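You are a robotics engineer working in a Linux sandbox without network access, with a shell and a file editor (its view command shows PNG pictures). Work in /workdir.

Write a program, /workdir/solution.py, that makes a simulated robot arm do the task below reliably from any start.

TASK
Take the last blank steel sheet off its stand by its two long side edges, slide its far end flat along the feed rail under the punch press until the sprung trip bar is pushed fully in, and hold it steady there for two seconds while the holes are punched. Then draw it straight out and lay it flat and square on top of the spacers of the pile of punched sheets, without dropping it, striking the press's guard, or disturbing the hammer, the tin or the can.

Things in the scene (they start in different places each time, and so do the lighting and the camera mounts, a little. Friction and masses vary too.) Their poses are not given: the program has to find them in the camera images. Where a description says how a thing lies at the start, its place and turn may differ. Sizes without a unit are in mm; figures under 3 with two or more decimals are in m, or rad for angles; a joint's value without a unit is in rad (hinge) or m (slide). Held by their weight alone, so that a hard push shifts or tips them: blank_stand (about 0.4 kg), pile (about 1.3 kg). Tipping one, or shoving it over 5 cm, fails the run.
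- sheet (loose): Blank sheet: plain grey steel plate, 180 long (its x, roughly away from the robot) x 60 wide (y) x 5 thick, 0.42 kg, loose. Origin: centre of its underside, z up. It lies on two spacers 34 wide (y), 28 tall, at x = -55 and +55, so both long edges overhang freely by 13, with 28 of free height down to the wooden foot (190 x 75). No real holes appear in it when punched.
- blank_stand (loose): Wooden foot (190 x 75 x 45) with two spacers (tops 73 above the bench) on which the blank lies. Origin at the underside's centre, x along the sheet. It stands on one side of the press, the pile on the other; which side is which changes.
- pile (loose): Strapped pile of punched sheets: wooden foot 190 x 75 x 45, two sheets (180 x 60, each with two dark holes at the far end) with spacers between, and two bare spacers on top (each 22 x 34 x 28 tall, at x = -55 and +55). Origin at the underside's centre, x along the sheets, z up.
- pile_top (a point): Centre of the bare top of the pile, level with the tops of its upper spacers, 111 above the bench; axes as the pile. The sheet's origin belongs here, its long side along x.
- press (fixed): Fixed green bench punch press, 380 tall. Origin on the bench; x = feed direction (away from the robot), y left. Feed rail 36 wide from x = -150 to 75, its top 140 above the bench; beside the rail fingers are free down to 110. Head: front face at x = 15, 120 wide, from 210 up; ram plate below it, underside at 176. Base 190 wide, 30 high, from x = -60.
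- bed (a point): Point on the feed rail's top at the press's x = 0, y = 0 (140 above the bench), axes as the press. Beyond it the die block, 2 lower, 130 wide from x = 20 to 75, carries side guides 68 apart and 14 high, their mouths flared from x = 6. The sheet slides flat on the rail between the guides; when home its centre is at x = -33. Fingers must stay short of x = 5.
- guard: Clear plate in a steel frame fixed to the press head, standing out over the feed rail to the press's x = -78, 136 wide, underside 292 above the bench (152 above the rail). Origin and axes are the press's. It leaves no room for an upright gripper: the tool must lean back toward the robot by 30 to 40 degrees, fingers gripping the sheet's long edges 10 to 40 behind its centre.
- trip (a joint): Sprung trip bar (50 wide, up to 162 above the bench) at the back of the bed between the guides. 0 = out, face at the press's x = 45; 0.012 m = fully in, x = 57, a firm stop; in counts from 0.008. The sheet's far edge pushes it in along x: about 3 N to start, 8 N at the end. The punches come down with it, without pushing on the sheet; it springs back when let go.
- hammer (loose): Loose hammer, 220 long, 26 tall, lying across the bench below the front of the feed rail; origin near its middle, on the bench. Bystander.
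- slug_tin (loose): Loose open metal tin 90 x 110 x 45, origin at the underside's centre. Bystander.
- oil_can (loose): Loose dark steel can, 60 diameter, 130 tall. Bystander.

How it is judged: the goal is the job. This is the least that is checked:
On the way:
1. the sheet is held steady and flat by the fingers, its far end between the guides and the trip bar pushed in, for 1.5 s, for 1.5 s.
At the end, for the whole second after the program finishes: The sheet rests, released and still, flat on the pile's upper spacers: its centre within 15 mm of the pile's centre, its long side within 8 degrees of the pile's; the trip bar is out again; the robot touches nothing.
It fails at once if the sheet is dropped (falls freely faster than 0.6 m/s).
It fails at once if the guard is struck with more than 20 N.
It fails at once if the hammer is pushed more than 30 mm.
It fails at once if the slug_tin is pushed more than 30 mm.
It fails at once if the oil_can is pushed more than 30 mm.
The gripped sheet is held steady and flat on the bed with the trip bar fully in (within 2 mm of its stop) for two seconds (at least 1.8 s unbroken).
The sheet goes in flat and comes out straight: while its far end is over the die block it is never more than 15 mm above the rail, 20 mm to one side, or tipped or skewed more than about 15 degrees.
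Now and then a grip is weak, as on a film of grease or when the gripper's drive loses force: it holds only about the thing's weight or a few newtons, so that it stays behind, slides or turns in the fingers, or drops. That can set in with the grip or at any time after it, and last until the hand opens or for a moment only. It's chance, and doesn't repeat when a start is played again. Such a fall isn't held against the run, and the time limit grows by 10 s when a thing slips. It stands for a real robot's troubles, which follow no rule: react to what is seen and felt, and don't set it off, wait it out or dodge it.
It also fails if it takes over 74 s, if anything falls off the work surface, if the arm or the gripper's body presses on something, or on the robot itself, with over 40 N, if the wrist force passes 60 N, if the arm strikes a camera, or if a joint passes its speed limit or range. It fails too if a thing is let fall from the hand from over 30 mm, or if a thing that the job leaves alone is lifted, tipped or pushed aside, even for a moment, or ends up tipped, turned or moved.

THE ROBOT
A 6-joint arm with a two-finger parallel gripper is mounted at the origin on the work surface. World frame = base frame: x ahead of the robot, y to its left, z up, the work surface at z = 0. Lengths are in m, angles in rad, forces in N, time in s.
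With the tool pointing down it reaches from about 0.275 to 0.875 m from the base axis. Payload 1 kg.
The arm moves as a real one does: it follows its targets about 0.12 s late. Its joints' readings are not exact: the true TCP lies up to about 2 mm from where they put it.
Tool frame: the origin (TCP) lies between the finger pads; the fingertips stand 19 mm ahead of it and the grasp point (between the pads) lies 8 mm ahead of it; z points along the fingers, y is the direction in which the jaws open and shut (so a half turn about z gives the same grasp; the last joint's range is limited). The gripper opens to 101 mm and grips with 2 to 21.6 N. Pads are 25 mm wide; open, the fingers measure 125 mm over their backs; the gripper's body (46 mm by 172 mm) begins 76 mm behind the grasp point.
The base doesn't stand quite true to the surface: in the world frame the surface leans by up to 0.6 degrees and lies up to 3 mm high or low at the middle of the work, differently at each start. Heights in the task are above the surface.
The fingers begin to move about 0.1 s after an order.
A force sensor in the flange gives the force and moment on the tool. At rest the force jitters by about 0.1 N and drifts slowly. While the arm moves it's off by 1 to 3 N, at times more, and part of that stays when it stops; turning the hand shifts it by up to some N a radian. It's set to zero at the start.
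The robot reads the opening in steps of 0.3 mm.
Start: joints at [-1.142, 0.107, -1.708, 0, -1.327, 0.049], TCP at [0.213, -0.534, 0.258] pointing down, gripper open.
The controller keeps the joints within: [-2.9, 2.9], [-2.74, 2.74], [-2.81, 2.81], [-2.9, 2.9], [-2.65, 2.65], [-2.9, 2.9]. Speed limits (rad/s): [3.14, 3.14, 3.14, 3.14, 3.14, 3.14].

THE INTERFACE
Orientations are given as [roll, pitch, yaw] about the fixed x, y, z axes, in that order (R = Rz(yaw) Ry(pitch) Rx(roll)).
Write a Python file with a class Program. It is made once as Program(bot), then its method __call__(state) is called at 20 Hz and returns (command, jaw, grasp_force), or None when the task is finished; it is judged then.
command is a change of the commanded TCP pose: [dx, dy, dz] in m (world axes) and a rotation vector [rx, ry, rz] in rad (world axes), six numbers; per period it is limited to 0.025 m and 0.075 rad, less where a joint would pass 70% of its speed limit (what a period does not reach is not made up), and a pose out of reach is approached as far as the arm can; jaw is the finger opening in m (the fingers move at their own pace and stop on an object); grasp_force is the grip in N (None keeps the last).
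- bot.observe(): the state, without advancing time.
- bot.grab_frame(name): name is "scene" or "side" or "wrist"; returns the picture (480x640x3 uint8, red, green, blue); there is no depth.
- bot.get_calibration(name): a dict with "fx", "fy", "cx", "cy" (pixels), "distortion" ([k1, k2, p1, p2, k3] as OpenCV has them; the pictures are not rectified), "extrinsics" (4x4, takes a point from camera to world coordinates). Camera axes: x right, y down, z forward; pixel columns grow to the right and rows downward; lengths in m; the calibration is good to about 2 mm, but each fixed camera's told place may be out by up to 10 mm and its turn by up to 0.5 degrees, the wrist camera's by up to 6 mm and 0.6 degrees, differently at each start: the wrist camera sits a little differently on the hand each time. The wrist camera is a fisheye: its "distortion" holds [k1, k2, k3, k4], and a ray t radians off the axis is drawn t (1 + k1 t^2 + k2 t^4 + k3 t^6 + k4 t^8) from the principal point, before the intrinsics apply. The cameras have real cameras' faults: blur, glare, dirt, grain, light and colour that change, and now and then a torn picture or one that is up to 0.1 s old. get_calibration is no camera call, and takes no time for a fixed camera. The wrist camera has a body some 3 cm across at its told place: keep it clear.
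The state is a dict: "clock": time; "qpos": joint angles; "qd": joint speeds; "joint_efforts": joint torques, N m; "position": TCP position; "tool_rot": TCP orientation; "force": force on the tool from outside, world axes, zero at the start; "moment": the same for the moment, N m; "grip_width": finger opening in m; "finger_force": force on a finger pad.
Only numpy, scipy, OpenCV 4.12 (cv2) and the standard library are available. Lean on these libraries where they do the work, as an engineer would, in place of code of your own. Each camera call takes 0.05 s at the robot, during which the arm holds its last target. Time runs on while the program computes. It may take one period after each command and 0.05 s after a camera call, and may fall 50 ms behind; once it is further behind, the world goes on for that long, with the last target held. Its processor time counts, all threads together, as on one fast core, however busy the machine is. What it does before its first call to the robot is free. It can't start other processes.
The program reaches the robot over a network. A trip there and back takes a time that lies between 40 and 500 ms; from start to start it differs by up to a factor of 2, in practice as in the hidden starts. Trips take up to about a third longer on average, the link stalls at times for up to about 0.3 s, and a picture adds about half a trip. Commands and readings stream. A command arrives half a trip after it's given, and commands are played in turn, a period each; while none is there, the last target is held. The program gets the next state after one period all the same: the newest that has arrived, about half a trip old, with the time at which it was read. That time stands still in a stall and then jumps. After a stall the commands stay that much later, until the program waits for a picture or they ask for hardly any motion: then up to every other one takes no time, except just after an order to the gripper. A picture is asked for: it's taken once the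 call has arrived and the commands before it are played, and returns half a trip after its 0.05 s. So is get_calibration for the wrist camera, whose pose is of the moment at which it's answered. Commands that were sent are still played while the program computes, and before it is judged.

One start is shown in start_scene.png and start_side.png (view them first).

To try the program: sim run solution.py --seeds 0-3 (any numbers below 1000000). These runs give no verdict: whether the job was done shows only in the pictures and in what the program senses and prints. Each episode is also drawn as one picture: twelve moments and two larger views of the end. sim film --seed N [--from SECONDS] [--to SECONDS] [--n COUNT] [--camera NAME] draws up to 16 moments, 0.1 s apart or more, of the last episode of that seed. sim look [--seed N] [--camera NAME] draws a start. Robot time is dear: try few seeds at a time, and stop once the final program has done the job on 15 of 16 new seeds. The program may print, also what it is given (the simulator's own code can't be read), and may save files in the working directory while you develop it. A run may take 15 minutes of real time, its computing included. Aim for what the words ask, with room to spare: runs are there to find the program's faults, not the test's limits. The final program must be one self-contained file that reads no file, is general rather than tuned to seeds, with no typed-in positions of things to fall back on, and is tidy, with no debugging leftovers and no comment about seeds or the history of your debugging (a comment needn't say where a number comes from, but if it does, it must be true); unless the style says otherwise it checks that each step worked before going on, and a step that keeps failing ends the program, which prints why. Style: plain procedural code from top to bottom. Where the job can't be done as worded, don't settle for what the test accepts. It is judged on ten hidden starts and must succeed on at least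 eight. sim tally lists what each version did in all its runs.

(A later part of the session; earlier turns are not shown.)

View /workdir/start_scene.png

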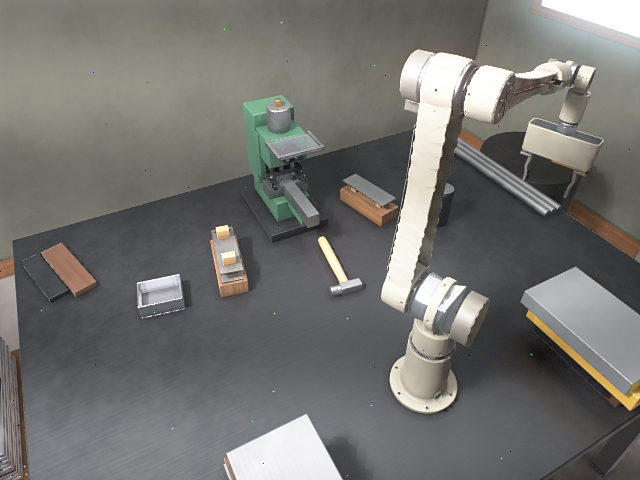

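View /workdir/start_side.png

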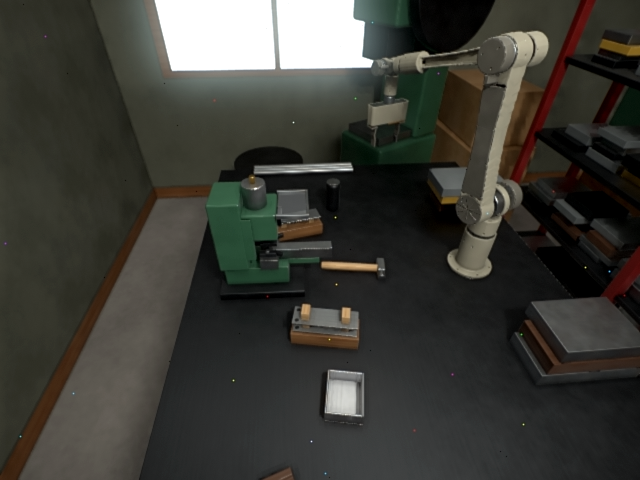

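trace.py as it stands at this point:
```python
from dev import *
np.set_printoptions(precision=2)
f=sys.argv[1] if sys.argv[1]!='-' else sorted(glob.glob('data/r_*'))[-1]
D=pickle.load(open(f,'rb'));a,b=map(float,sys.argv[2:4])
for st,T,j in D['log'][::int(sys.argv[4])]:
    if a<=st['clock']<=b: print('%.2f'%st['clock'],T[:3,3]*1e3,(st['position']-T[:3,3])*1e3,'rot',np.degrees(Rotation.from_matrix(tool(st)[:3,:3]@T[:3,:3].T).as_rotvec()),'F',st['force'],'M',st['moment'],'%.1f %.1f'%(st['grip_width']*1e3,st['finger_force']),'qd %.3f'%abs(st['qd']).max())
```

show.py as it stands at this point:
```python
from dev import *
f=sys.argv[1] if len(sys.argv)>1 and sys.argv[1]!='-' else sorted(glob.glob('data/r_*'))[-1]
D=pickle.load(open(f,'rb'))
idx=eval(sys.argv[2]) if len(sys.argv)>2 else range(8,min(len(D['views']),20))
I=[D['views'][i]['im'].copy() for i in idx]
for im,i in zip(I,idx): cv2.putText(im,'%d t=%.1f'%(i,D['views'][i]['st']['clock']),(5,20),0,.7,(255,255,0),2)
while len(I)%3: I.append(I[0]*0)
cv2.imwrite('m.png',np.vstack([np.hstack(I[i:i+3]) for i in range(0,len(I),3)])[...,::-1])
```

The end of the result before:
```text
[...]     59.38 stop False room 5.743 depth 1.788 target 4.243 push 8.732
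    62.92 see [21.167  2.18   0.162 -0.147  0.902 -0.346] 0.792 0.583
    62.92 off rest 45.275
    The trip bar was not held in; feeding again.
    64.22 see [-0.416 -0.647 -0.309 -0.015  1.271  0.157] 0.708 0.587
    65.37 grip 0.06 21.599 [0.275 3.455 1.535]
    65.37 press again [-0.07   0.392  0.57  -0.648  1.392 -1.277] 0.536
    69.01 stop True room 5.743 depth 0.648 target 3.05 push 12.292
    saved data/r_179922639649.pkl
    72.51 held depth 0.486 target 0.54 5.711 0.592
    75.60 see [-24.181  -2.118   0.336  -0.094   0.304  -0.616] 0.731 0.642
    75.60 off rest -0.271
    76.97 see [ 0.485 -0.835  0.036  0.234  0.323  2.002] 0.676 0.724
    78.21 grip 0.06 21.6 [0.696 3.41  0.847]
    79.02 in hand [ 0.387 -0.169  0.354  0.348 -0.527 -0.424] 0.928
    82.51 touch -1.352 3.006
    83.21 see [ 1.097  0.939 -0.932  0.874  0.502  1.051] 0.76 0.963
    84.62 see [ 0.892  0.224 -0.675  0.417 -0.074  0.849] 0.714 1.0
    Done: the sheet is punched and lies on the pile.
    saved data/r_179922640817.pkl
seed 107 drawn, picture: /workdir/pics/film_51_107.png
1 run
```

```bash
cd /workdir && cat trace.py; F=data/r_179922640817.pkl; python3 trace.py $F 34 40 2; python3 trace.py $F 45 50 2;python3 trace.py $F 55 60 2; python3 trace.py $F 65 70 2; python3 show.py $F '[2,5,6,8,9,10]'
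```

View /workdir/m.png

```text
from dev import *
np.set_printoptions(precision=2)
f=sys.argv[1] if sys.argv[1]!='-' else sorted(glob.glob('data/r_*'))[-1]
D=pickle.load(open(f,'rb'));a,b=map(float,sys.argv[2:4])
for st,T,j in D['log'][::int(sys.argv[4])]:
    if a<=st['clock']<=b: print('%.2f'%st['clock'],T[:3,3]*1e3,(st['position']-T[:3,3])*1e3,'rot',np.degrees(Rotation.from_matrix(tool(st)[:3,:3]@T[:3,:3].T).as_rotvec()),'F',st['force'],'M',st['moment'],'%.1f %.1f'%(st['grip_width']*1e3,st['finger_force']),'qd %.3f'%abs(st['qd']).max())
34.05 [499.5  -50.44 146.91] [ 0.29 -0.38  0.27] rot [-0.01 -0.03 -0.04] F [0.29 3.21 1.43] M [-0.02  0.49 -0.12] 85.1 0.0 qd 0.002
34.16 [499.5  -50.44 146.91] [ 0.23 -0.28  0.26] rot [-0.01 -0.03 -0.03] F [0.25 3.23 1.31] M [-0.01  0.5  -0.12] 81.2 0.0 qd 0.003
34.26 [499.5  -50.44 146.91] [ 0.22 -0.22  0.27] rot [-0.01 -0.03 -0.02] F [0.55 3.33 1.48] M [-0.01  0.48 -0.13] 68.5 0.0 qd 0.003
34.36 [499.5  -50.44 146.91] [ 0.2  -0.12  0.28] rot [ 0.   -0.03 -0.02] F [-0.02  3.42  1.21] M [ 0.04  0.47 -0.07] 59.7 21.6 qd 0.010
34.65 [499.82 -50.41 147.48] [-0.11 -0.15 -0.29] rot [-0.01 -0.03 -0.02] F [0.12 3.35 0.76] M [-0.01  0.49 -0.11] 59.7 21.6 qd 0.002
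34.75 [501.68 -50.27 147.51] [-1.97 -0.29 -0.32] rot [-0.03 -0.03 -0.04] F [0.55 3.38 1.16] M [ 0.01  0.5  -0.11] 59.7 21.6 qd 0.005
34.84 [505.8  -49.94 147.35] [-6.22 -0.62 -0.15] rot [-0.08 -0.01 -0.07] F [0.65 3.31 0.46] M [-0.01  0.49 -0.12] 59.7 21.6 qd 0.010
34.95 [511.46 -49.48 147.79] [-11.66  -1.06  -0.61] rot [-0.12  0.03 -0.08] F [-1.27  3.1   2.69] M [-0.04  0.54 -0.15] 59.7 21.6 qd 0.044
35.04 [517.44 -48.98 147.76] [-15.21  -1.31  -0.58] rot [-0.13  0.03 -0.04] F [-0.93  3.14  1.8 ] M [-0.04  0.54 -0.14] 59.7 21.6 qd 0.123
35.14 [523.42 -48.48 147.59] [-16.45  -1.5   -0.42] rot [-0.11  0.04  0.01] F [-0.42  3.22  1.29] M [-0.08  0.54 -0.14] 59.7 21.6 qd 0.174
35.24 [529.4  -47.98 147.47] [-16.74  -1.5   -0.3 ] rot [-0.08  0.07  0.04] F [-0.66  2.54  0.98] M [-0.09  0.58 -0.13] 59.7 21.6 qd 0.193
35.35 [535.38 -47.48 147.53] [-16.02  -1.47  -0.35] rot [-0.04  0.06  0.02] F [-0.92  3.4   1.06] M [-0.11  0.58 -0.14] 59.7 21.6 qd 0.191
35.44 [541.36 -46.98 147.47] [-16.36  -1.43  -0.3 ] rot [-0.    0.05  0.  ] F [-1.11  3.3   1.31] M [-0.09  0.58 -0.14] 59.7 21.6 qd 0.184
35.54 [547.34 -46.48 147.49] [-16.33  -1.45  -0.33] rot [ 0.    0.05 -0.  ] F [-0.9   2.75  1.32] M [-0.11  0.59 -0.15] 59.7 21.6 qd 0.178
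35.65 [553.32 -45.98 147.5 ] [-15.83  -1.4   -0.35] rot [ 0.    0.04 -0.  ] F [-0.12  2.81  1.12] M [-0.1   0.6  -0.14] 59.7 21.6 qd 0.176
35.75 [558.99 -45.5  147.35] [-15.57  -1.38  -0.21] rot [ 0.    0.05 -0.01] F [-0.78  3.18  0.94] M [-0.1   0.6  -0.13] 59.7 21.6 qd 0.169
35.84 [563.18 -45.15 147.34] [-14.31  -1.27  -0.22] rot [ 0.    0.05 -0.01] F [-0.86  3.15  0.67] M [-0.09  0.62 -0.14] 59.7 21.6 qd 0.171
35.94 [565.1  -44.99 147.19] [-10.26  -0.95  -0.07] rot [ 0.    0.04 -0.01] F [-1.35  3.31  0.51] M [-0.09  0.61 -0.13] 59.7 21.6 qd 0.166
36.05 [565.46 -44.96 147.26] [-4.94 -0.54 -0.16] rot [-0.    0.03 -0.01] F [-0.59  3.13  0.84] M [-0.09  0.62 -0.15] 59.7 21.6 qd 0.123
36.15 [565.46 -44.96 147.32] [-1.56 -0.28 -0.23] rot [-0.    0.02 -0.01] F [-0.37  3.14  0.74] M [-0.09  0.62 -0.13] 59.7 21.6 qd 0.063
36.25 [565.46 -44.96 147.32] [-0.3  -0.16 -0.23] rot [-0.    0.02 -0.01] F [-0.43  2.54  0.26] M [-0.11  0.64 -0.13] 59.7 21.6 qd 0.013
36.35 [566.06 -44.91 147.32] [-0.79 -0.19 -0.23] rot [-0.    0.03 -0.01] F [-0.21  2.84  0.16] M [-0.11  0.66 -0.12] 59.7 21.6 qd 0.004
36.45 [567.25 -44.81 147.33] [-1.99 -0.28 -0.23] rot [-0.    0.03 -0.01] F [-0.54  2.93 -0.03] M [-0.11  0.67 -0.14] 59.7 21.6 qd 0.004
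36.54 [568.45 -44.71 147.33] [-3.16 -0.38 -0.24] rot [ 0.    0.03 -0.02] F [-0.8   2.43  0.21] M [-0.11  0.69 -0.13] 59.7 21.6 qd 0.009
36.64 [569.65 -44.61 147.34] [-3.49 -0.33 -0.24] rot [ 0.01  0.04 -0.01] F [-0.56  2.76 -0.18] M [-0.08  0.7  -0.12] 59.7 21.6 qd 0.030
36.75 [570.84 -44.51 147.35] [-3.38 -0.32 -0.25] rot [ 0.01  0.04 -0.01] F [ 0.06  3.17 -0.37] M [-0.07  0.71 -0.12] 59.7 21.6 qd 0.033
36.85 [572.04 -44.41 147.35] [-3.33 -0.32 -0.26] rot [ 0.    0.04 -0.01] F [-0.65  3.3  -0.82] M [-0.08  0.73 -0.14] 59.7 21.6 qd 0.036
36.95 [573.23 -44.31 147.36] [-3.86 -0.34 -0.27] rot [ 0.03  0.1  -0.01] F [-3.78  2.96  1.97] M [-0.12  0.88 -0.19] 59.7 21.6 qd 0.033
37.04 [574.43 -44.21 147.36] [-3.9  -0.38 -0.28] rot [ 0.02  0.1  -0.01] F [-4.13  2.84  1.9 ] M [-0.13  0.95 -0.17] 59.7 21.6 qd 0.030
37.14 [575.62 -44.11 147.37] [-3.85 -0.38 -0.29] rot [ 0.02  0.09 -0.01] F [-4.83  3.07  2.8 ] M [-0.13  1.01 -0.18] 59.7 21.6 qd 0.034
37.24 [576.82 -44.01 147.38] [-3.82 -0.39 -0.3 ] rot [ 0.02  0.09 -0.01] F [-5.21  2.78  2.88] M [-0.14  1.04 -0.18] 59.7 21.6 qd 0.033
37.35 [578.02 -43.91 147.38] [-3.79 -0.39 -0.31] rot [ 0.03  0.11 -0.02] F [-6.1   3.03  3.49] M [-0.14  1.08 -0.19] 59.7 21.6 qd 0.029
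37.45 [579.21 -43.81 147.39] [-3.92 -0.31 -0.39] rot [0.02 0.14 0.01] F [-6.54  2.71  3.42] M [-0.12  1.13 -0.16] 59.7 21.6 qd 0.027
37.55 [580.41 -43.71 147.4 ] [-4.02 -0.27 -0.41] rot [0.03 0.16 0.01] F [-7.1   2.69  3.22] M [-0.09  1.13 -0.15] 59.7 21.6 qd 0.029
37.65 [580.71 -43.69 147.4 ] [-3.23 -0.18 -0.42] rot [ 0.07  0.18 -0.02] F [-7.49  3.03  3.91] M [-0.07  1.16 -0.13] 59.7 21.6 qd 0.030
37.74 [581.01 -43.66 147.4 ] [-2.44 -0.12 -0.42] rot [ 0.11  0.18 -0.07] F [-6.92  3.04  4.08] M [-0.03  1.17 -0.14] 59.7 21.6 qd 0.030
37.85 [581.3  -43.64 147.4 ] [-1.82 -0.09 -0.43] rot [ 0.11  0.18 -0.07] F [-7.52  2.9   4.  ] M [-0.02  1.16 -0.15] 59.7 21.6 qd 0.010
37.95 [581.6  -43.61 147.4 ] [-1.75 -0.09 -0.44] rot [ 0.11  0.18 -0.07] F [-7.08  2.51  4.2 ] M [-0.04  1.18 -0.15] 59.7 21.6 qd 0.009
38.04 [581.9  -43.59 147.4 ] [-1.78 -0.09 -0.44] rot [ 0.11  0.18 -0.07] F [-7.07  2.98  3.87] M [-0.04  1.17 -0.14] 59.7 21.6 qd 0.009
38.14 [582.2  -43.56 147.41] [-1.78 -0.1  -0.44] rot [ 0.11  0.18 -0.07] F [-7.02  3.3   4.21] M [-0.03  1.16 -0.14] 59.7 21.6 qd 0.005
38.25 [582.5  -43.54 147.41] [-1.76 -0.1  -0.45] rot [ 0.11  0.18 -0.07] F [-7.58  3.04  4.14] M [-0.03  1.16 -0.15] 59.7 21.6 qd 0.006
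38.34 [582.8  -43.51 147.41] [-1.78 -0.11 -0.45] rot [ 0.11  0.18 -0.07] F [-7.08  2.76  4.16] M [-0.03  1.16 -0.16] 59.7 21.6 qd 0.009
38.45 [583.1  -43.49 147.41] [-1.76 -0.11 -0.45] rot [ 0.11  0.18 -0.07] F [-7.36  3.09  4.1 ] M [-0.02  1.16 -0.17] 59.7 21.6 qd 0.008
38.54 [583.4  -43.46 147.41] [-1.78 -0.11 -0.46] rot [ 0.11  0.18 -0.07] F [-7.29  2.86  3.87] M [-0.02  1.16 -0.15] 59.7 21.6 qd 0.010
38.64 [583.7  -43.44 147.41] [-1.82 -0.12 -0.46] rot [ 0.11  0.19 -0.07] F [-7.64  2.59  3.87] M [-0.04  1.17 -0.18] 59.7 21.6 qd 0.010
38.75 [583.99 -43.41 147.42] [-1.83 -0.12 -0.46] rot [ 0.11  0.19 -0.07] F [-7.82  3.09  4.24] M [-0.03  1.19 -0.16] 59.7 21.6 qd 0.008
38.85 [584.29 -43.39 147.42] [-1.85 -0.13 -0.46] rot [ 0.11  0.2  -0.07] F [-7.9   3.01  4.28] M [-0.05  1.18 -0.16] 59.7 21.6 qd 0.008
38.95 [584.59 -43.36 147.42] [-1.87 -0.14 -0.46] rot [ 0.11  0.2  -0.07] F [-8.    3.06  4.21] M [-0.03  1.19 -0.16] 59.7 21.6 qd 0.007
39.05 [584.89 -43.33 147.42] [-1.9  -0.14 -0.47] rot [ 0.11  0.2  -0.07] F [-8.06  2.86  4.45] M [-0.03  1.19 -0.16] 59.7 21.6 qd 0.009
39.15 [585.19 -43.31 147.42] [-1.92 -0.15 -0.47] rot [ 0.11  0.21 -0.07] F [-8.01  2.73  4.58] M [-0.05  1.19 -0.16] 59.7 21.6 qd 0.008
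39.24 [585.49 -43.28 147.42] [-1.97 -0.16 -0.47] rot [ 0.11  0.21 -0.07] F [-8.13  2.58  4.41] M [-0.05  1.19 -0.15] 59.7 21.6 qd 0.009
39.34 [585.57 -43.28 148.24] [-1.78 -0.15 -1.29] rot [ 0.11  0.21 -0.07] F [-8.11  2.94  4.33] M [-0.03  1.21 -0.16] 59.7 21.6 qd 0.010
39.44 [584.66 -43.35 148.29] [-0.59 -0.05 -1.34] rot [ 0.11  0.22 -0.07] F [-8.48  2.82  4.77] M [-0.04  1.22 -0.15] 59.7 21.6 qd 0.008
39.55 [581.67 -43.61 148.25] [ 2.62  0.21 -1.3 ] rot [ 0.11  0.23 -0.07] F [-8.11  2.98  3.95] M [-0.05  1.23 -0.15] 59.7 21.6 qd 0.016
39.65 [576.61 -44.03 147.9 ] [ 7.67  0.63 -0.93] rot [ 0.1   0.23 -0.07] F [-6.07  3.06  2.63] M [-0.03  1.15 -0.15] 59.7 21.6 qd 0.010
39.74 [570.68 -44.52 147.49] [12.49  1.11 -0.51] rot [ 0.11  0.24 -0.08] F [-5.35  2.41  1.81] M [-0.14  1.17 -0.25] 59.7 21.6 qd 0.062
39.84 [564.71 -45.03 147.39] [15.34  1.42 -0.41] rot [ 0.11  0.19 -0.09] F [-3.57  2.74  1.28] M [-0.12  1.12 -0.24] 59.7 21.6 qd 0.111
39.94 [558.73 -45.53 146.98] [16.44  1.59  0.01] rot [ 0.1   0.09 -0.09] F [-2.25  2.71 -0.2 ] M [-0.08  1.05 -0.25] 59.7 21.6 qd 0.151
45.04 [542.48 -47.05 147.09] [ 0.43 -0.12  0.52] rot [-0.02 -0.06 -0.01] F [0.24 2.87 1.4 ] M [-0.01  0.48 -0.12] 68.5 0.0 qd 0.003
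45.14 [542.48 -47.05 147.09] [ 0.41 -0.09  0.51] rot [-0.01 -0.06 -0.01] F [0.38 2.88 1.11] M [ 0.02  0.47 -0.07] 59.7 21.6 qd 0.014
45.48 [543.08 -47.   147.86] [-0.19 -0.14 -0.26] rot [-0.01 -0.05 -0.  ] F [0.61 3.28 1.04] M [ 0.04  0.46 -0.05] 60.0 14.3 qd 0.003
45.58 [546.07 -46.75 147.87] [-3.18 -0.39 -0.27] rot [ 0.   -0.05  0.05] F [0.57 3.08 0.95] M [ 0.05  0.46 -0.05] 60.0 14.3 qd 0.004
45.68 [551.45 -46.31 147.77] [-8.74 -0.89 -0.16] rot [ 0.01 -0.02  0.1 ] F [0.6  2.94 0.5 ] M [ 0.01  0.46 -0.08] 60.0 14.3 qd 0.022
45.79 [557.4  -45.83 148.13] [-14.03  -1.49  -0.53] rot [0.03 0.06 0.09] F [-0.83  3.44  1.88] M [ 0.01  0.57 -0.07] 60.0 14.3 qd 0.069
45.89 [562.47 -45.41 148.11] [-15.1   -1.86  -0.53] rot [ 0.03  0.05 -0.01] F [-1.32  3.16  1.9 ] M [-0.01  0.6  -0.13] 60.0 14.3 qd 0.147
45.98 [565.03 -45.21 147.79] [-12.38  -1.6   -0.21] rot [ 0.03  0.06 -0.05] F [-1.01  2.53  0.73] M [-0.01  0.6  -0.13] 60.0 14.3 qd 0.168
46.08 [565.47 -45.17 147.81] [-6.98 -1.   -0.23] rot [ 0.02  0.07 -0.05] F [-0.92  2.97  0.88] M [-0.01  0.6  -0.13] 60.0 14.3 qd 0.153
46.19 [565.47 -45.17 147.81] [-2.17 -0.5  -0.24] rot [ 0.01  0.05 -0.04] F [-0.26  2.76  1.15] M [-0.    0.6  -0.12] 60.0 14.3 qd 0.088
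46.28 [565.47 -45.17 147.81] [-0.41 -0.28 -0.24] rot [ 0.    0.03 -0.03] F [-0.75  2.59  0.85] M [ 0.    0.59 -0.13] 60.0 14.3 qd 0.021
46.39 [566.66 -45.07 147.81] [-1.34 -0.31 -0.24] rot [-0.    0.03 -0.02] F [-0.47  2.77  0.51] M [-0.04  0.61 -0.16] 60.0 14.3 qd 0.003
46.49 [567.86 -44.98 147.82] [-2.54 -0.41 -0.25] rot [-0.    0.03 -0.02] F [-0.83  3.05  0.49] M [-0.03  0.63 -0.16] 60.0 14.3 qd 0.005
46.58 [569.06 -44.88 147.82] [-3.44 -0.39 -0.25] rot [-0.01  0.04 -0.  ] F [-0.84  2.99  0.58] M [-0.03  0.67 -0.15] 60.0 14.3 qd 0.023
46.69 [570.25 -44.78 147.83] [-3.43 -0.27 -0.26] rot [-0.01  0.04  0.01] F [-0.74  2.84  0.53] M [-0.02  0.68 -0.14] 60.0 14.3 qd 0.034
46.78 [571.45 -44.69 147.84] [-3.48 -0.26 -0.27] rot [-0.01  0.04  0.01] F [-0.58  2.86  0.33] M [-0.02  0.7  -0.11] 60.0 14.3 qd 0.034
46.89 [572.64 -44.59 147.84] [-3.33 -0.27 -0.27] rot [-0.01  0.04  0.01] F [-0.62  2.99  0.39] M [-0.03  0.7  -0.12] 60.0 14.3 qd 0.031
46.98 [573.84 -44.49 147.85] [-3.35 -0.29 -0.06] rot [-0.01  0.02  0.01] F [-1.45  3.19  0.74] M [-0.01  0.72 -0.11] 60.0 14.3 qd 0.034
47.09 [575.04 -44.4  147.85] [-2.67 -0.26  0.72] rot [-0.01 -0.07  0.  ] F [-0.94  3.48  1.6 ] M [ 0.05  0.66 -0.07] 60.0 14.3 qd 0.030
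47.19 [576.23 -44.3  147.86] [-2.46 -0.26  0.99] rot [-0.02 -0.11  0.  ] F [-1.42  3.39  2.08] M [ 0.06  0.64 -0.06] 60.0 14.3 qd 0.033
47.29 [577.43 -44.2  147.87] [-2.41 -0.28  1.04] rot [-0.02 -0.12  0.  ] F [-1.15  3.18  1.64] M [ 0.06  0.62 -0.03] 60.0 14.3 qd 0.036
47.38 [578.62 -44.1  147.87] [-2.56 -0.3   0.94] rot [-0.02 -0.11 -0.  ] F [-1.15  3.52  1.65] M [ 0.07  0.6  -0.03] 60.0 14.3 qd 0.035
47.48 [579.82 -44.01 147.88] [-2.67 -0.33  0.76] rot [-0.02 -0.09 -0.  ] F [-1.49  3.43  2.01] M [ 0.09  0.59 -0.04] 60.0 14.3 qd 0.032
47.58 [580.56 -43.95 147.88] [-2.47 -0.35  0.58] rot [-0.02 -0.04  0.  ] F [-2.77  3.48  3.5 ] M [ 0.07  0.68 -0.05] 59.7 21.6 qd 0.064
47.69 [580.86 -43.92 147.88] [-1.8  -0.4   0.58] rot [-0.02 -0.01  0.01] F [-4.44  3.24  4.34] M [ 0.07  0.75 -0.03] 59.7 21.6 qd 0.034
47.79 [581.16 -43.9  147.88] [-0.98 -0.39  0.57] rot [-0.02 -0.02  0.  ] F [-4.95  3.71  4.37] M [ 0.07  0.76 -0.04] 59.7 21.6 qd 0.025
47.89 [581.46 -43.87 147.89] [-0.72 -0.37  0.57] rot [-0.02 -0.03 -0.  ] F [-5.27  3.29  5.03] M [ 0.06  0.79 -0.03] 59.7 21.6 qd 0.011
47.98 [581.76 -43.85 147.89] [-0.69 -0.36  0.56] rot [-0.02 -0.03 -0.01] F [-5.23  3.75  5.24] M [ 0.05  0.77 -0.05] 59.7 21.6 qd 0.009
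48.09 [582.06 -43.83 147.89] [-0.69 -0.37  0.56] rot [-0.02 -0.02 -0.01] F [-5.45  3.49  5.25] M [ 0.05  0.79 -0.05] 59.7 21.6 qd 0.010
48.18 [582.36 -43.8  147.89] [-0.73 -0.37  0.56] rot [-0.02 -0.02 -0.01] F [-5.52  3.42  5.44] M [ 0.05  0.79 -0.04] 59.7 21.6 qd 0.007
48.29 [582.66 -43.78 147.89] [-0.74 -0.38  0.56] rot [-0.02 -0.02 -0.01] F [-5.84  3.35  5.55] M [ 0.04  0.8  -0.05] 59.7 21.6 qd 0.007
48.39 [582.96 -43.75 147.89] [-0.76 -0.38  0.55] rot [-0.02 -0.01 -0.  ] F [-5.68  3.21  5.74] M [ 0.05  0.8  -0.04] 59.7 21.6 qd 0.007
48.49 [583.26 -43.73 147.89] [-0.78 -0.39  0.55] rot [-0.02 -0.01 -0.  ] F [-6.18  2.93  5.64] M [ 0.05  0.8  -0.05] 59.7 21.6 qd 0.005
48.58 [583.56 -43.7  147.9 ] [-0.83 -0.4   0.55] rot [-0.02 -0.01 -0.  ] F [-6.19  3.24  5.49] M [ 0.05  0.81 -0.05] 59.7 21.6 qd 0.006
48.68 [583.85 -43.68 147.9 ] [-0.86 -0.4   0.55] rot [-0.02 -0.   -0.  ] F [-6.31  3.04  6.  ] M [ 0.03  0.82 -0.05] 59.7 21.6 qd 0.007
48.79 [584.15 -43.66 147.9 ] [-0.86 -0.41  0.55] rot [-0.02  0.   -0.  ] F [-6.41  3.23  6.05] M [ 0.04  0.82 -0.05] 59.7 21.6 qd 0.009
48.89 [584.45 -43.63 147.9 ] [-0.88 -0.42  0.54] rot [-0.02  0.   -0.  ] F [-6.94  3.52  6.04] M [ 0.05  0.83 -0.08] 59.7 21.6 qd 0.009
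48.99 [584.75 -43.61 147.9 ] [-0.91 -0.42  0.54] rot [-0.02  0.01 -0.  ] F [-6.81  3.13  5.96] M [ 0.03  0.83 -0.06] 59.7 21.6 qd 0.006
49.09 [585.05 -43.58 147.9 ] [-0.93 -0.43  0.54] rot [-0.02  0.01 -0.  ] F [-6.83  3.12  5.75] M [ 0.03  0.86 -0.05] 59.7 21.6 qd 0.009
49.18 [585.35 -43.56 147.9 ] [-0.98 -0.44  0.54] rot [-0.02  0.01 -0.  ] F [-6.99  3.18  6.21] M [ 0.03  0.85 -0.06] 59.7 21.6 qd 0.009
49.28 [585.64 -43.54 147.91] [-1.   -0.44  0.54] rot [-0.02  0.02 -0.  ] F [-7.24  3.25  6.32] M [ 0.03  0.86 -0.06] 59.7 21.6 qd 0.009
49.38 [585.32 -43.56 149.9 ] [-0.4  -0.4  -1.46] rot [-0.02  0.02  0.  ] F [-7.25  3.37  6.27] M [ 0.03  0.86 -0.07] 59.7 21.6 qd 0.009
49.48 [583.47 -43.71 149.86] [ 1.72 -0.23 -1.42] rot [-0.02  0.02  0.  ] F [-7.6   3.51  6.3 ] M [ 0.03  0.86 -0.07] 59.7 21.6 qd 0.007
49.58 [579.34 -44.05 149.74] [ 5.89  0.11 -1.29] rot [-0.03  0.06 -0.01] F [-4.42  3.45  3.35] M [ 0.04  0.76 -0.05] 59.7 21.6 qd 0.029
49.68 [573.68 -44.51 149.11] [10.67  0.54 -0.63] rot [-0.02  0.15 -0.01] F [-4.09  2.59  1.65] M [-0.09  0.86 -0.18] 59.7 21.6 qd 0.029
49.79 [567.7  -44.99 148.85] [13.99  0.9  -0.37] rot [-0.02  0.13 -0.02] F [-2.17  2.41  1.17] M [-0.19  0.87 -0.25] 59.7 21.6 qd 0.098
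49.88 [561.72 -45.48 148.33] [15.99  1.34  0.18] rot [-0.02  0.06  0.  ] F [-0.38  3.27 -1.64] M [-0.07  0.75 -0.14] 59.7 21.6 qd 0.132
49.99 [555.78 -45.96 148.11] [15.92  1.7   0.39] rot [-0.02  0.02  0.05] F [ 0.16  3.18 -1.06] M [-0.04  0.72 -0.12] 59.7 21.6 qd 0.169
55.02 [538.67 -47.44 147.86] [ 0.13 -0.07 -0.32] rot [-0.02 -0.04  0.  ] F [0.04 3.49 1.31] M [ 0.01  0.49 -0.09] 59.7 21.6 qd 0.002
55.33 [540.28 -47.31 147.94] [-1.47 -0.2  -0.39] rot [-0.01 -0.04  0.01] F [-0.09  3.72  1.34] M [ 0.03  0.49 -0.06] 59.7 21.6 qd 0.002
55.42 [544.65 -46.95 147.91] [-5.85 -0.56 -0.36] rot [-0.01 -0.05  0.03] F [-0.12  3.21  1.16] M [ 0.03  0.47 -0.07] 59.7 21.6 qd 0.003
55.52 [550.52 -46.47 147.89] [-11.68  -1.06  -0.34] rot [-0.01  0.02  0.05] F [-1.11  3.55  1.48] M [ 0.    0.54 -0.08] 59.7 21.6 qd 0.023
55.62 [556.5  -45.97 147.86] [-15.4   -1.86  -0.3 ] rot [-0.01  0.04 -0.01] F [-0.71  2.72  0.96] M [-0.05  0.56 -0.11] 59.7 21.6 qd 0.112
55.72 [561.84 -45.54 147.84] [-15.8   -2.03  -0.29] rot [-0.01  0.04 -0.05] F [-0.05  2.93  0.96] M [-0.06  0.57 -0.13] 59.7 21.6 qd 0.167
55.82 [564.78 -45.29 147.81] [-12.77  -1.69  -0.28] rot [-0.01  0.04 -0.05] F [-0.84  2.86  0.97] M [-0.04  0.56 -0.14] 59.7 21.6 qd 0.173
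55.92 [565.35 -45.25 147.89] [-6.89 -1.04 -0.37] rot [-0.01  0.04 -0.04] F [0.11 3.05 1.25] M [-0.07  0.56 -0.13] 59.7 21.6 qd 0.152
56.02 [565.35 -45.25 147.89] [-2.36 -0.53 -0.38] rot [-0.01  0.03 -0.02] F [0.15 3.68 0.34] M [-0.07  0.55 -0.13] 59.7 21.6 qd 0.089
56.12 [565.35 -45.25 147.89] [-0.53 -0.26 -0.38] rot [-0.01  0.04 -0.01] F [-0.78  3.3   0.16] M [-0.06  0.57 -0.16] 59.7 21.6 qd 0.028
56.23 [566.54 -45.15 147.9 ] [-1.43 -0.28 -0.39] rot [-0.01  0.04 -0.01] F [-0.51  2.92  0.44] M [-0.09  0.59 -0.17] 59.7 21.6 qd 0.004
56.32 [567.74 -45.05 147.9 ] [-2.62 -0.37 -0.39] rot [-0.01  0.04 -0.01] F [-0.66  3.01  0.39] M [-0.1   0.61 -0.18] 59.7 21.6 qd 0.003
56.42 [568.94 -44.95 147.91] [-3.48 -0.34 -0.4 ] rot [-0.    0.06 -0.  ] F [-0.95  3.27 -0.04] M [-0.08  0.64 -0.17] 59.7 21.6 qd 0.028
56.52 [570.13 -44.85 147.91] [-3.54 -0.25 -0.4 ] rot [-0.    0.06  0.01] F [-0.62  2.89 -0.29] M [-0.07  0.66 -0.14] 59.7 21.6 qd 0.035
56.62 [571.33 -44.76 147.92] [-3.59 -0.25 -0.41] rot [0.   0.06 0.01] F [-0.47  3.02 -0.4 ] M [-0.07  0.67 -0.13] 59.7 21.6 qd 0.032
56.72 [572.52 -44.66 147.92] [-3.54 -0.26 -0.41] rot [0.   0.06 0.  ] F [-0.58  2.73 -0.3 ] M [-0.06  0.69 -0.12] 59.7 21.6 qd 0.033
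56.83 [573.72 -44.56 147.93] [-3.42 -0.28 -0.42] rot [ 0.    0.06 -0.  ] F [-0.63  3.34 -0.24] M [-0.07  0.71 -0.13] 59.7 21.6 qd 0.033
56.92 [574.92 -44.46 147.93] [-3.84 -0.35 -0.43] rot [0.01 0.13 0.02] F [-3.79  3.04  1.57] M [-0.1   0.91 -0.15] 59.7 21.6 qd 0.014
57.02 [576.11 -44.36 147.94] [-4.   -0.39 -0.44] rot [-0.    0.12  0.02] F [-3.82  2.84  1.6 ] M [-0.1   0.93 -0.14] 59.7 21.6 qd 0.036
57.12 [577.31 -44.27 147.95] [-3.9  -0.39 -0.45] rot [-0.    0.12  0.01] F [-4.29  2.68  1.76] M [-0.11  0.99 -0.12] 59.7 21.6 qd 0.033
57.23 [578.5  -44.17 147.95] [-3.85 -0.4  -0.46] rot [-0.    0.11  0.01] F [-4.87  2.65  2.2 ] M [-0.12  1.02 -0.14] 59.7 21.6 qd 0.032
57.32 [579.7  -44.07 147.96] [-3.95 -0.42 -0.47] rot [-0.    0.12  0.01] F [-5.52  2.64  2.6 ] M [-0.12  1.06 -0.14] 59.7 21.6 qd 0.028
57.42 [580.44 -44.01 147.96] [-3.49 -0.4  -0.48] rot [-0.    0.13  0.01] F [-5.87  2.46  2.95] M [-0.14  1.1  -0.16] 59.7 21.6 qd 0.031
57.52 [580.74 -43.98 147.96] [-2.77 -0.36 -0.48] rot [-0.    0.15  0.02] F [-6.61  2.47  3.24] M [-0.16  1.12 -0.16] 59.7 21.6 qd 0.031
57.62 [581.04 -43.96 147.96] [-1.93 -0.32 -0.49] rot [-0.    0.16  0.02] F [-7.2   2.51  3.99] M [-0.16  1.14 -0.15] 59.7 21.6 qd 0.021
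57.72 [581.34 -43.93 147.96] [-1.82 -0.31 -0.49] rot [0.   0.16 0.02] F [-7.81  2.72  3.67] M [-0.16  1.16 -0.17] 59.7 21.6 qd 0.009
57.82 [581.64 -43.91 147.96] [-1.82 -0.32 -0.49] rot [0.   0.17 0.02] F [-7.47  2.76  4.2 ] M [-0.18  1.16 -0.17] 59.7 21.6 qd 0.008
57.92 [581.94 -43.88 147.97] [-1.85 -0.32 -0.49] rot [0.   0.17 0.02] F [-7.49  2.59  3.96] M [-0.16  1.17 -0.16] 59.7 21.6 qd 0.007
58.02 [582.24 -43.86 147.97] [-1.87 -0.33 -0.49] rot [0.   0.17 0.02] F [-7.77  2.31  4.28] M [-0.18  1.18 -0.17] 59.7 21.6 qd 0.007
58.12 [582.54 -43.84 147.97] [-1.88 -0.34 -0.49] rot [0.   0.18 0.02] F [-7.95  2.57  4.11] M [-0.18  1.17 -0.16] 59.7 21.6 qd 0.010
58.23 [582.84 -43.81 147.97] [-1.9  -0.34 -0.5 ] rot [0.   0.18 0.02] F [-7.95  2.48  4.35] M [-0.16  1.18 -0.18] 59.7 21.6 qd 0.007
58.32 [583.14 -43.79 147.97] [-1.95 -0.35 -0.5 ] rot [0.   0.19 0.02] F [-8.09  2.5   4.32] M [-0.16  1.19 -0.17] 59.7 21.6 qd 0.008
58.40 [583.43 -43.76 147.97] [-2.02 -0.36 -0.5 ] rot [0.   0.19 0.02] F [-8.42  2.7   4.34] M [-0.17  1.19 -0.18] 59.7 21.6 qd 0.008
58.40 [583.43 -43.76 147.97] [-2.02 -0.36 -0.5 ] rot [0.   0.19 0.02] F [-8.42  2.7   4.34] M [-0.17  1.19 -0.18] 59.7 21.6 qd 0.008
58.40 [583.43 -43.76 147.97] [-2.02 -0.36 -0.5 ] rot [0.   0.19 0.02] F [-8.42  2.7   4.34] M [-0.17  1.19 -0.18] 59.7 21.6 qd 0.008
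58.73 [583.73 -43.74 147.97] [-1.79 -0.35 -0.5 ] rot [0.   0.19 0.02] F [-8.42  2.54  4.74] M [-0.18  1.2  -0.18] 59.7 21.6 qd 0.004
58.82 [584.03 -43.71 147.98] [-2.07 -0.37 -0.5 ] rot [0.   0.2  0.02] F [-8.44  2.38  4.54] M [-0.18  1.21 -0.18] 59.7 21.6 qd 0.007
58.92 [584.33 -43.69 147.98] [-2.15 -0.38 -0.51] rot [0.   0.2  0.02] F [-8.    2.44  4.46] M [-0.18  1.2  -0.17] 59.7 21.6 qd 0.002
59.02 [584.63 -43.66 147.98] [-2.36 -0.4  -0.51] rot [0.   0.2  0.02] F [-8.59  2.31  4.55] M [-0.17  1.21 -0.18] 59.7 21.6 qd 0.008
59.12 [584.93 -43.64 147.98] [-2.44 -0.41 -0.51] rot [0.   0.2  0.02] F [-8.5   2.43  4.75] M [-0.19  1.22 -0.18] 59.7 21.6 qd 0.007
59.22 [585.23 -43.61 147.98] [-2.47 -0.42 -0.51] rot [0.   0.21 0.02] F [-8.69  2.28  5.11] M [-0.19  1.23 -0.16] 59.7 21.6 qd 0.007
59.33 [585.52 -43.59 147.98] [-2.46 -0.42 -0.51] rot [0.   0.21 0.02] F [-8.91  2.52  5.34] M [-0.2   1.24 -0.17] 59.7 21.6 qd 0.008
59.42 [585.2  -43.62 149.45] [-2.08 -0.4  -1.99] rot [0.   0.25 0.03] F [-12.34   2.26   7.88] M [-0.21  1.29 -0.19] 59.7 21.6 qd 0.038
59.52 [583.35 -43.77 149.15] [-0.24 -0.2  -1.67] rot [0.01 0.27 0.05] F [-8.01  2.79  5.81] M [-0.14  1.54 -0.1 ] 59.7 21.6 qd 0.203
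59.62 [579.22 -44.11 149.87] [ 3.82  0.19 -2.4 ] rot [0.02 0.35 0.06] F [-18.71   1.33   9.18] M [-0.33  1.24 -0.3 ] 59.7 21.6 qd 0.225
59.73 [573.56 -44.57 149.77] [ 9.67  0.68 -2.32] rot [-0.    0.33  0.05] F [-15.28   2.46  12.18] M [-0.26  1.38 -0.23] 59.7 21.6 qd 0.082
59.83 [567.58 -45.06 148.5 ] [15.34  1.19 -0.98] rot [0.03 0.39 0.04] F [-7.8   2.26 -0.1 ] M [-0.18  1.29 -0.16] 59.7 21.6 qd 0.105
59.92 [561.6  -45.56 147.71] [20.26  1.68 -0.2 ] rot [0.02 0.32 0.01] F [-5.36  2.72  0.89] M [-0.2   1.24 -0.2 ] 59.7 21.6 qd 0.086
65.06 [544.24 -47.15 146.99] [0.5  0.02 0.55] rot [-0.02 -0.06  0.01] F [0.33 3.2  1.41] M [-0.02  0.48 -0.12] 85.1 0.0 qd 0.003
65.17 [544.24 -47.15 146.99] [ 0.51 -0.09  0.61] rot [-0.02 -0.07 -0.  ] F [0.06 2.96 1.62] M [-0.02  0.49 -0.13] 75.0 0.0 qd 0.002
65.26 [544.24 -47.15 146.99] [ 0.46 -0.14  0.56] rot [-0.02 -0.06 -0.01] F [0.48 3.44 1.5 ] M [-0.02  0.5  -0.12] 62.6 0.0 qd 0.004
65.37 [544.74 -47.09 147.89] [-0.05 -0.17 -0.34] rot [-0.01 -0.06  0.  ] F [0.28 3.46 1.54] M [ 0.    0.49 -0.08] 59.7 21.6 qd 0.002
65.65 [547.72 -46.74 147.88] [-3.03 -0.52 -0.33] rot [-0.   -0.08  0.03] F [0.57 3.46 1.68] M [ 0.02  0.48 -0.07] 59.7 21.6 qd 0.001
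65.75 [553.18 -46.14 147.84] [-8.5  -1.12 -0.29] rot [ 0.02 -0.11  0.08] F [0.84 3.32 1.18] M [ 0.02  0.45 -0.07] 59.7 21.6 qd 0.017
65.85 [559.08 -45.59 148.  ] [-14.27  -1.72  -0.45] rot [ 0.02 -0.02  0.08] F [-1.17  3.71  2.35] M [ 0.    0.57 -0.06] 59.7 21.6 qd 0.055
65.95 [563.6  -45.23 147.9 ] [-15.03  -2.04  -0.35] rot [ 0.02  0.   -0.02] F [-0.76  3.37  1.28] M [-0.04  0.52 -0.14] 59.7 21.6 qd 0.141
66.05 [565.16 -45.1  147.71] [-10.8   -1.53  -0.16] rot [ 0.02  0.03 -0.06] F [-0.68  3.74  0.76] M [-0.02  0.52 -0.13] 59.7 21.6 qd 0.170
66.15 [565.24 -45.1  147.66] [-5.19 -0.89 -0.13] rot [ 0.01  0.05 -0.06] F [-0.35  3.17  0.76] M [-0.02  0.53 -0.14] 59.7 21.6 qd 0.143
66.26 [565.24 -45.1  147.66] [-1.13 -0.45 -0.14] rot [ 0.01  0.03 -0.05] F [-0.31  2.65  1.58] M [-0.01  0.52 -0.13] 59.7 21.6 qd 0.059
66.36 [565.24 -45.1  147.66] [-0.12 -0.27 -0.14] rot [ 0.01  0.02 -0.04] F [-0.41  3.02  0.77] M [-0.02  0.53 -0.16] 59.7 21.6 qd 0.007
66.45 [566.44 -45.   147.67] [-1.27 -0.35 -0.15] rot [ 0.01  0.02 -0.04] F [-0.58  3.02  1.07] M [-0.04  0.55 -0.17] 59.7 21.6 qd 0.001
66.55 [567.63 -44.9  147.67] [-2.45 -0.43 -0.15] rot [ 0.01  0.01 -0.05] F [-0.64  3.    1.06] M [-0.05  0.54 -0.18] 59.7 21.6 qd 0.002
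66.66 [568.83 -44.81 147.68] [-3.3  -0.38 -0.15] rot [ 0.01  0.03 -0.02] F [-0.6   2.94  1.5 ] M [-0.02  0.59 -0.15] 59.7 21.6 qd 0.026
66.76 [570.03 -44.71 147.68] [-3.37 -0.25 -0.16] rot [ 0.01  0.03 -0.  ] F [-0.89  2.93  1.03] M [-0.01  0.6  -0.13] 59.7 21.6 qd 0.031
66.85 [571.22 -44.62 147.69] [-3.41 -0.23 -0.17] rot [ 0.01  0.03 -0.  ] F [-0.68  3.24  0.52] M [ 0.01  0.6  -0.13] 59.7 21.6 qd 0.033
66.96 [572.42 -44.52 147.69] [-3.27 -0.24 -0.17] rot [ 0.01  0.03 -0.  ] F [-1.18  2.96  0.46] M [ 0.01  0.61 -0.13] 59.7 21.6 qd 0.032
67.06 [573.62 -44.42 147.69] [-3.69 -0.34 -0.18] rot [-0.    0.1   0.02] F [-3.71  2.55  2.37] M [ 0.01  0.79 -0.13] 59.7 21.6 qd 0.016
67.15 [574.81 -44.33 147.7 ] [-3.83 -0.4  -0.19] rot [-0.01  0.09  0.03] F [-4.1   2.91  2.78] M [ 0.04  0.81 -0.09] 59.7 21.6 qd 0.031
67.25 [576.01 -44.23 147.7 ] [-3.84 -0.41 -0.2 ] rot [-0.01  0.09  0.02] F [-4.65  2.83  3.26] M [ 0.04  0.85 -0.08] 59.7 21.6 qd 0.036
67.36 [577.2  -44.14 147.71] [-3.69 -0.4  -0.21] rot [-0.01  0.09  0.02] F [-5.56  2.68  3.34] M [ 0.03  0.9  -0.08] 59.7 21.6 qd 0.031
67.46 [578.4  -44.04 147.71] [-3.74 -0.42 -0.21] rot [-0.01  0.1   0.02] F [-5.83  2.47  3.98] M [ 0.    0.93 -0.09] 59.7 21.6 qd 0.031
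67.56 [579.6  -43.94 147.72] [-3.82 -0.45 -0.22] rot [-0.01  0.11  0.02] F [-6.15  2.4   4.21] M [ 0.    0.96 -0.1 ] 59.7 21.6 qd 0.030
67.65 [580.34 -43.88 147.72] [-3.55 -0.45 -0.22] rot [-0.01  0.12  0.02] F [-7.06  2.76  4.71] M [ 0.02  0.96 -0.09] 59.7 21.6 qd 0.029
67.76 [580.64 -43.86 147.72] [-2.66 -0.4  -0.23] rot [-0.01  0.14  0.03] F [-7.1   2.61  4.95] M [ 0.01  0.98 -0.1 ] 59.7 21.6 qd 0.031
67.86 [580.94 -43.84 147.72] [-1.91 -0.36 -0.23] rot [-0.01  0.15  0.03] F [-7.39  2.37  5.04] M [ 0.01  1.01 -0.09] 59.7 21.6 qd 0.024
67.96 [581.24 -43.81 147.72] [-1.77 -0.35 -0.23] rot [-0.01  0.16  0.03] F [-8.2   2.62  5.52] M [-0.    1.02 -0.09] 59.7 21.6 qd 0.012
68.06 [581.54 -43.79 147.72] [-1.77 -0.36 -0.24] rot [-0.01  0.16  0.03] F [-8.03  2.33  5.42] M [-0.01  1.03 -0.08] 59.7 21.6 qd 0.008
68.15 [581.84 -43.76 147.72] [-1.82 -0.37 -0.24] rot [-0.01  0.16  0.03] F [-8.15  2.26  5.5 ] M [-0.01  1.03 -0.09] 59.7 21.6 qd 0.008
68.26 [582.14 -43.74 147.72] [-1.82 -0.37 -0.24] rot [-0.01  0.17  0.03] F [-8.15  2.39  5.74] M [-0.01  1.03 -0.09] 59.7 21.6 qd 0.008
68.36 [582.44 -43.72 147.73] [-1.85 -0.38 -0.24] rot [-0.01  0.17  0.03] F [-8.13  2.51  5.74] M [-0.01  1.05 -0.1 ] 59.7 21.6 qd 0.008
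68.46 [582.73 -43.69 147.73] [-1.88 -0.38 -0.24] rot [-0.01  0.17  0.03] F [-8.23  2.5   5.76] M [-0.01  1.06 -0.09] 59.7 21.6 qd 0.008
68.56 [583.03 -43.67 147.73] [-1.9  -0.39 -0.25] rot [-0.01  0.18  0.03] F [-8.57  2.6   5.98] M [-0.02  1.06 -0.09] 59.7 21.6 qd 0.008
68.65 [583.33 -43.64 147.73] [-1.95 -0.4  -0.25] rot [-0.01  0.18  0.03] F [-8.48  2.12  5.99] M [-0.02  1.06 -0.09] 59.7 21.6 qd 0.005
68.75 [583.63 -43.62 147.73] [-1.97 -0.41 -0.25] rot [-0.01  0.19  0.03] F [-8.94  2.48  6.23] M [-0.02  1.07 -0.1 ] 59.7 21.6 qd 0.007
68.85 [583.93 -43.6  147.73] [-2.01 -0.41 -0.26] rot [-0.01  0.19  0.04] F [-9.75  2.1   7.16] M [-0.02  1.09 -0.08] 59.7 21.6 qd 0.016
68.95 [584.23 -43.57 147.73] [-2.28 -0.44 -0.26] rot [-0.01  0.23  0.05] F [-9.65  2.51  7.61] M [-0.05  1.3  -0.11] 59.7 21.6 qd 0.102
69.05 [583.23 -43.65 147.73] [-1.27 -0.35 -0.24] rot [-0.01  0.26  0.05] F [-11.78   1.81   5.26] M [-0.07  1.09 -0.13] 59.7 21.6 qd 0.130
69.15 [582.63 -43.7  147.73] [-0.84 -0.33 -0.28] rot [0.   0.35 0.07] F [-15.53   2.44  12.81] M [-0.03  1.53 -0.08] 59.7 21.6 qd 0.016
69.25 [582.63 -43.7  147.73] [-0.63 -0.26 -0.25] rot [0.01 0.3  0.05] F [-7.9   1.88  5.02] M [-0.12  1.53 -0.17] 59.7 21.6 qd 0.239
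69.35 [582.63 -43.7  147.73] [-0.68 -0.25 -0.28] rot [-0.01  0.23  0.05] F [-12.06   2.15   8.81] M [ 0.01  1.07 -0.08] 59.7 21.6 qd 0.110
69.45 [582.49 -43.71 147.73] [-0.65 -0.21 -0.27] rot [-0.    0.25  0.05] F [-9.27  2.71  7.61] M [-0.03  1.31 -0.1 ] 59.7 21.6 qd 0.074
69.55 [582.36 -43.72 147.73] [-0.43 -0.17 -0.25] rot [-0.    0.23  0.05] F [-5.66  2.52  2.49] M [-0.07  1.2  -0.13] 59.7 21.6 qd 0.022
69.66 [582.22 -43.73 147.73] [-0.31 -0.16 -0.27] rot [-0.    0.23  0.05] F [-11.66   1.98   7.41] M [-0.01  0.98 -0.1 ] 59.7 21.6 qd 0.086
69.75 [582.08 -43.74 147.72] [-0.21 -0.14 -0.27] rot [-0.    0.23  0.05] F [-7.68  2.6   6.7 ] M [-0.02  1.24 -0.08] 59.7 21.6 qd 0.083
69.86 [581.94 -43.76 147.72] [-0.04 -0.11 -0.26] rot [-0.    0.2   0.04] F [-5.68  2.76  2.89] M [-0.02  1.11 -0.1 ] 59.7 21.6 qd 0.011
69.96 [581.8  -43.77 147.72] [ 0.09 -0.09 -0.26] rot [-0.    0.19  0.04] F [-7.54  2.42  5.16] M [ 0.01  1.04 -0.07] 59.7 21.6 qd 0.010
```

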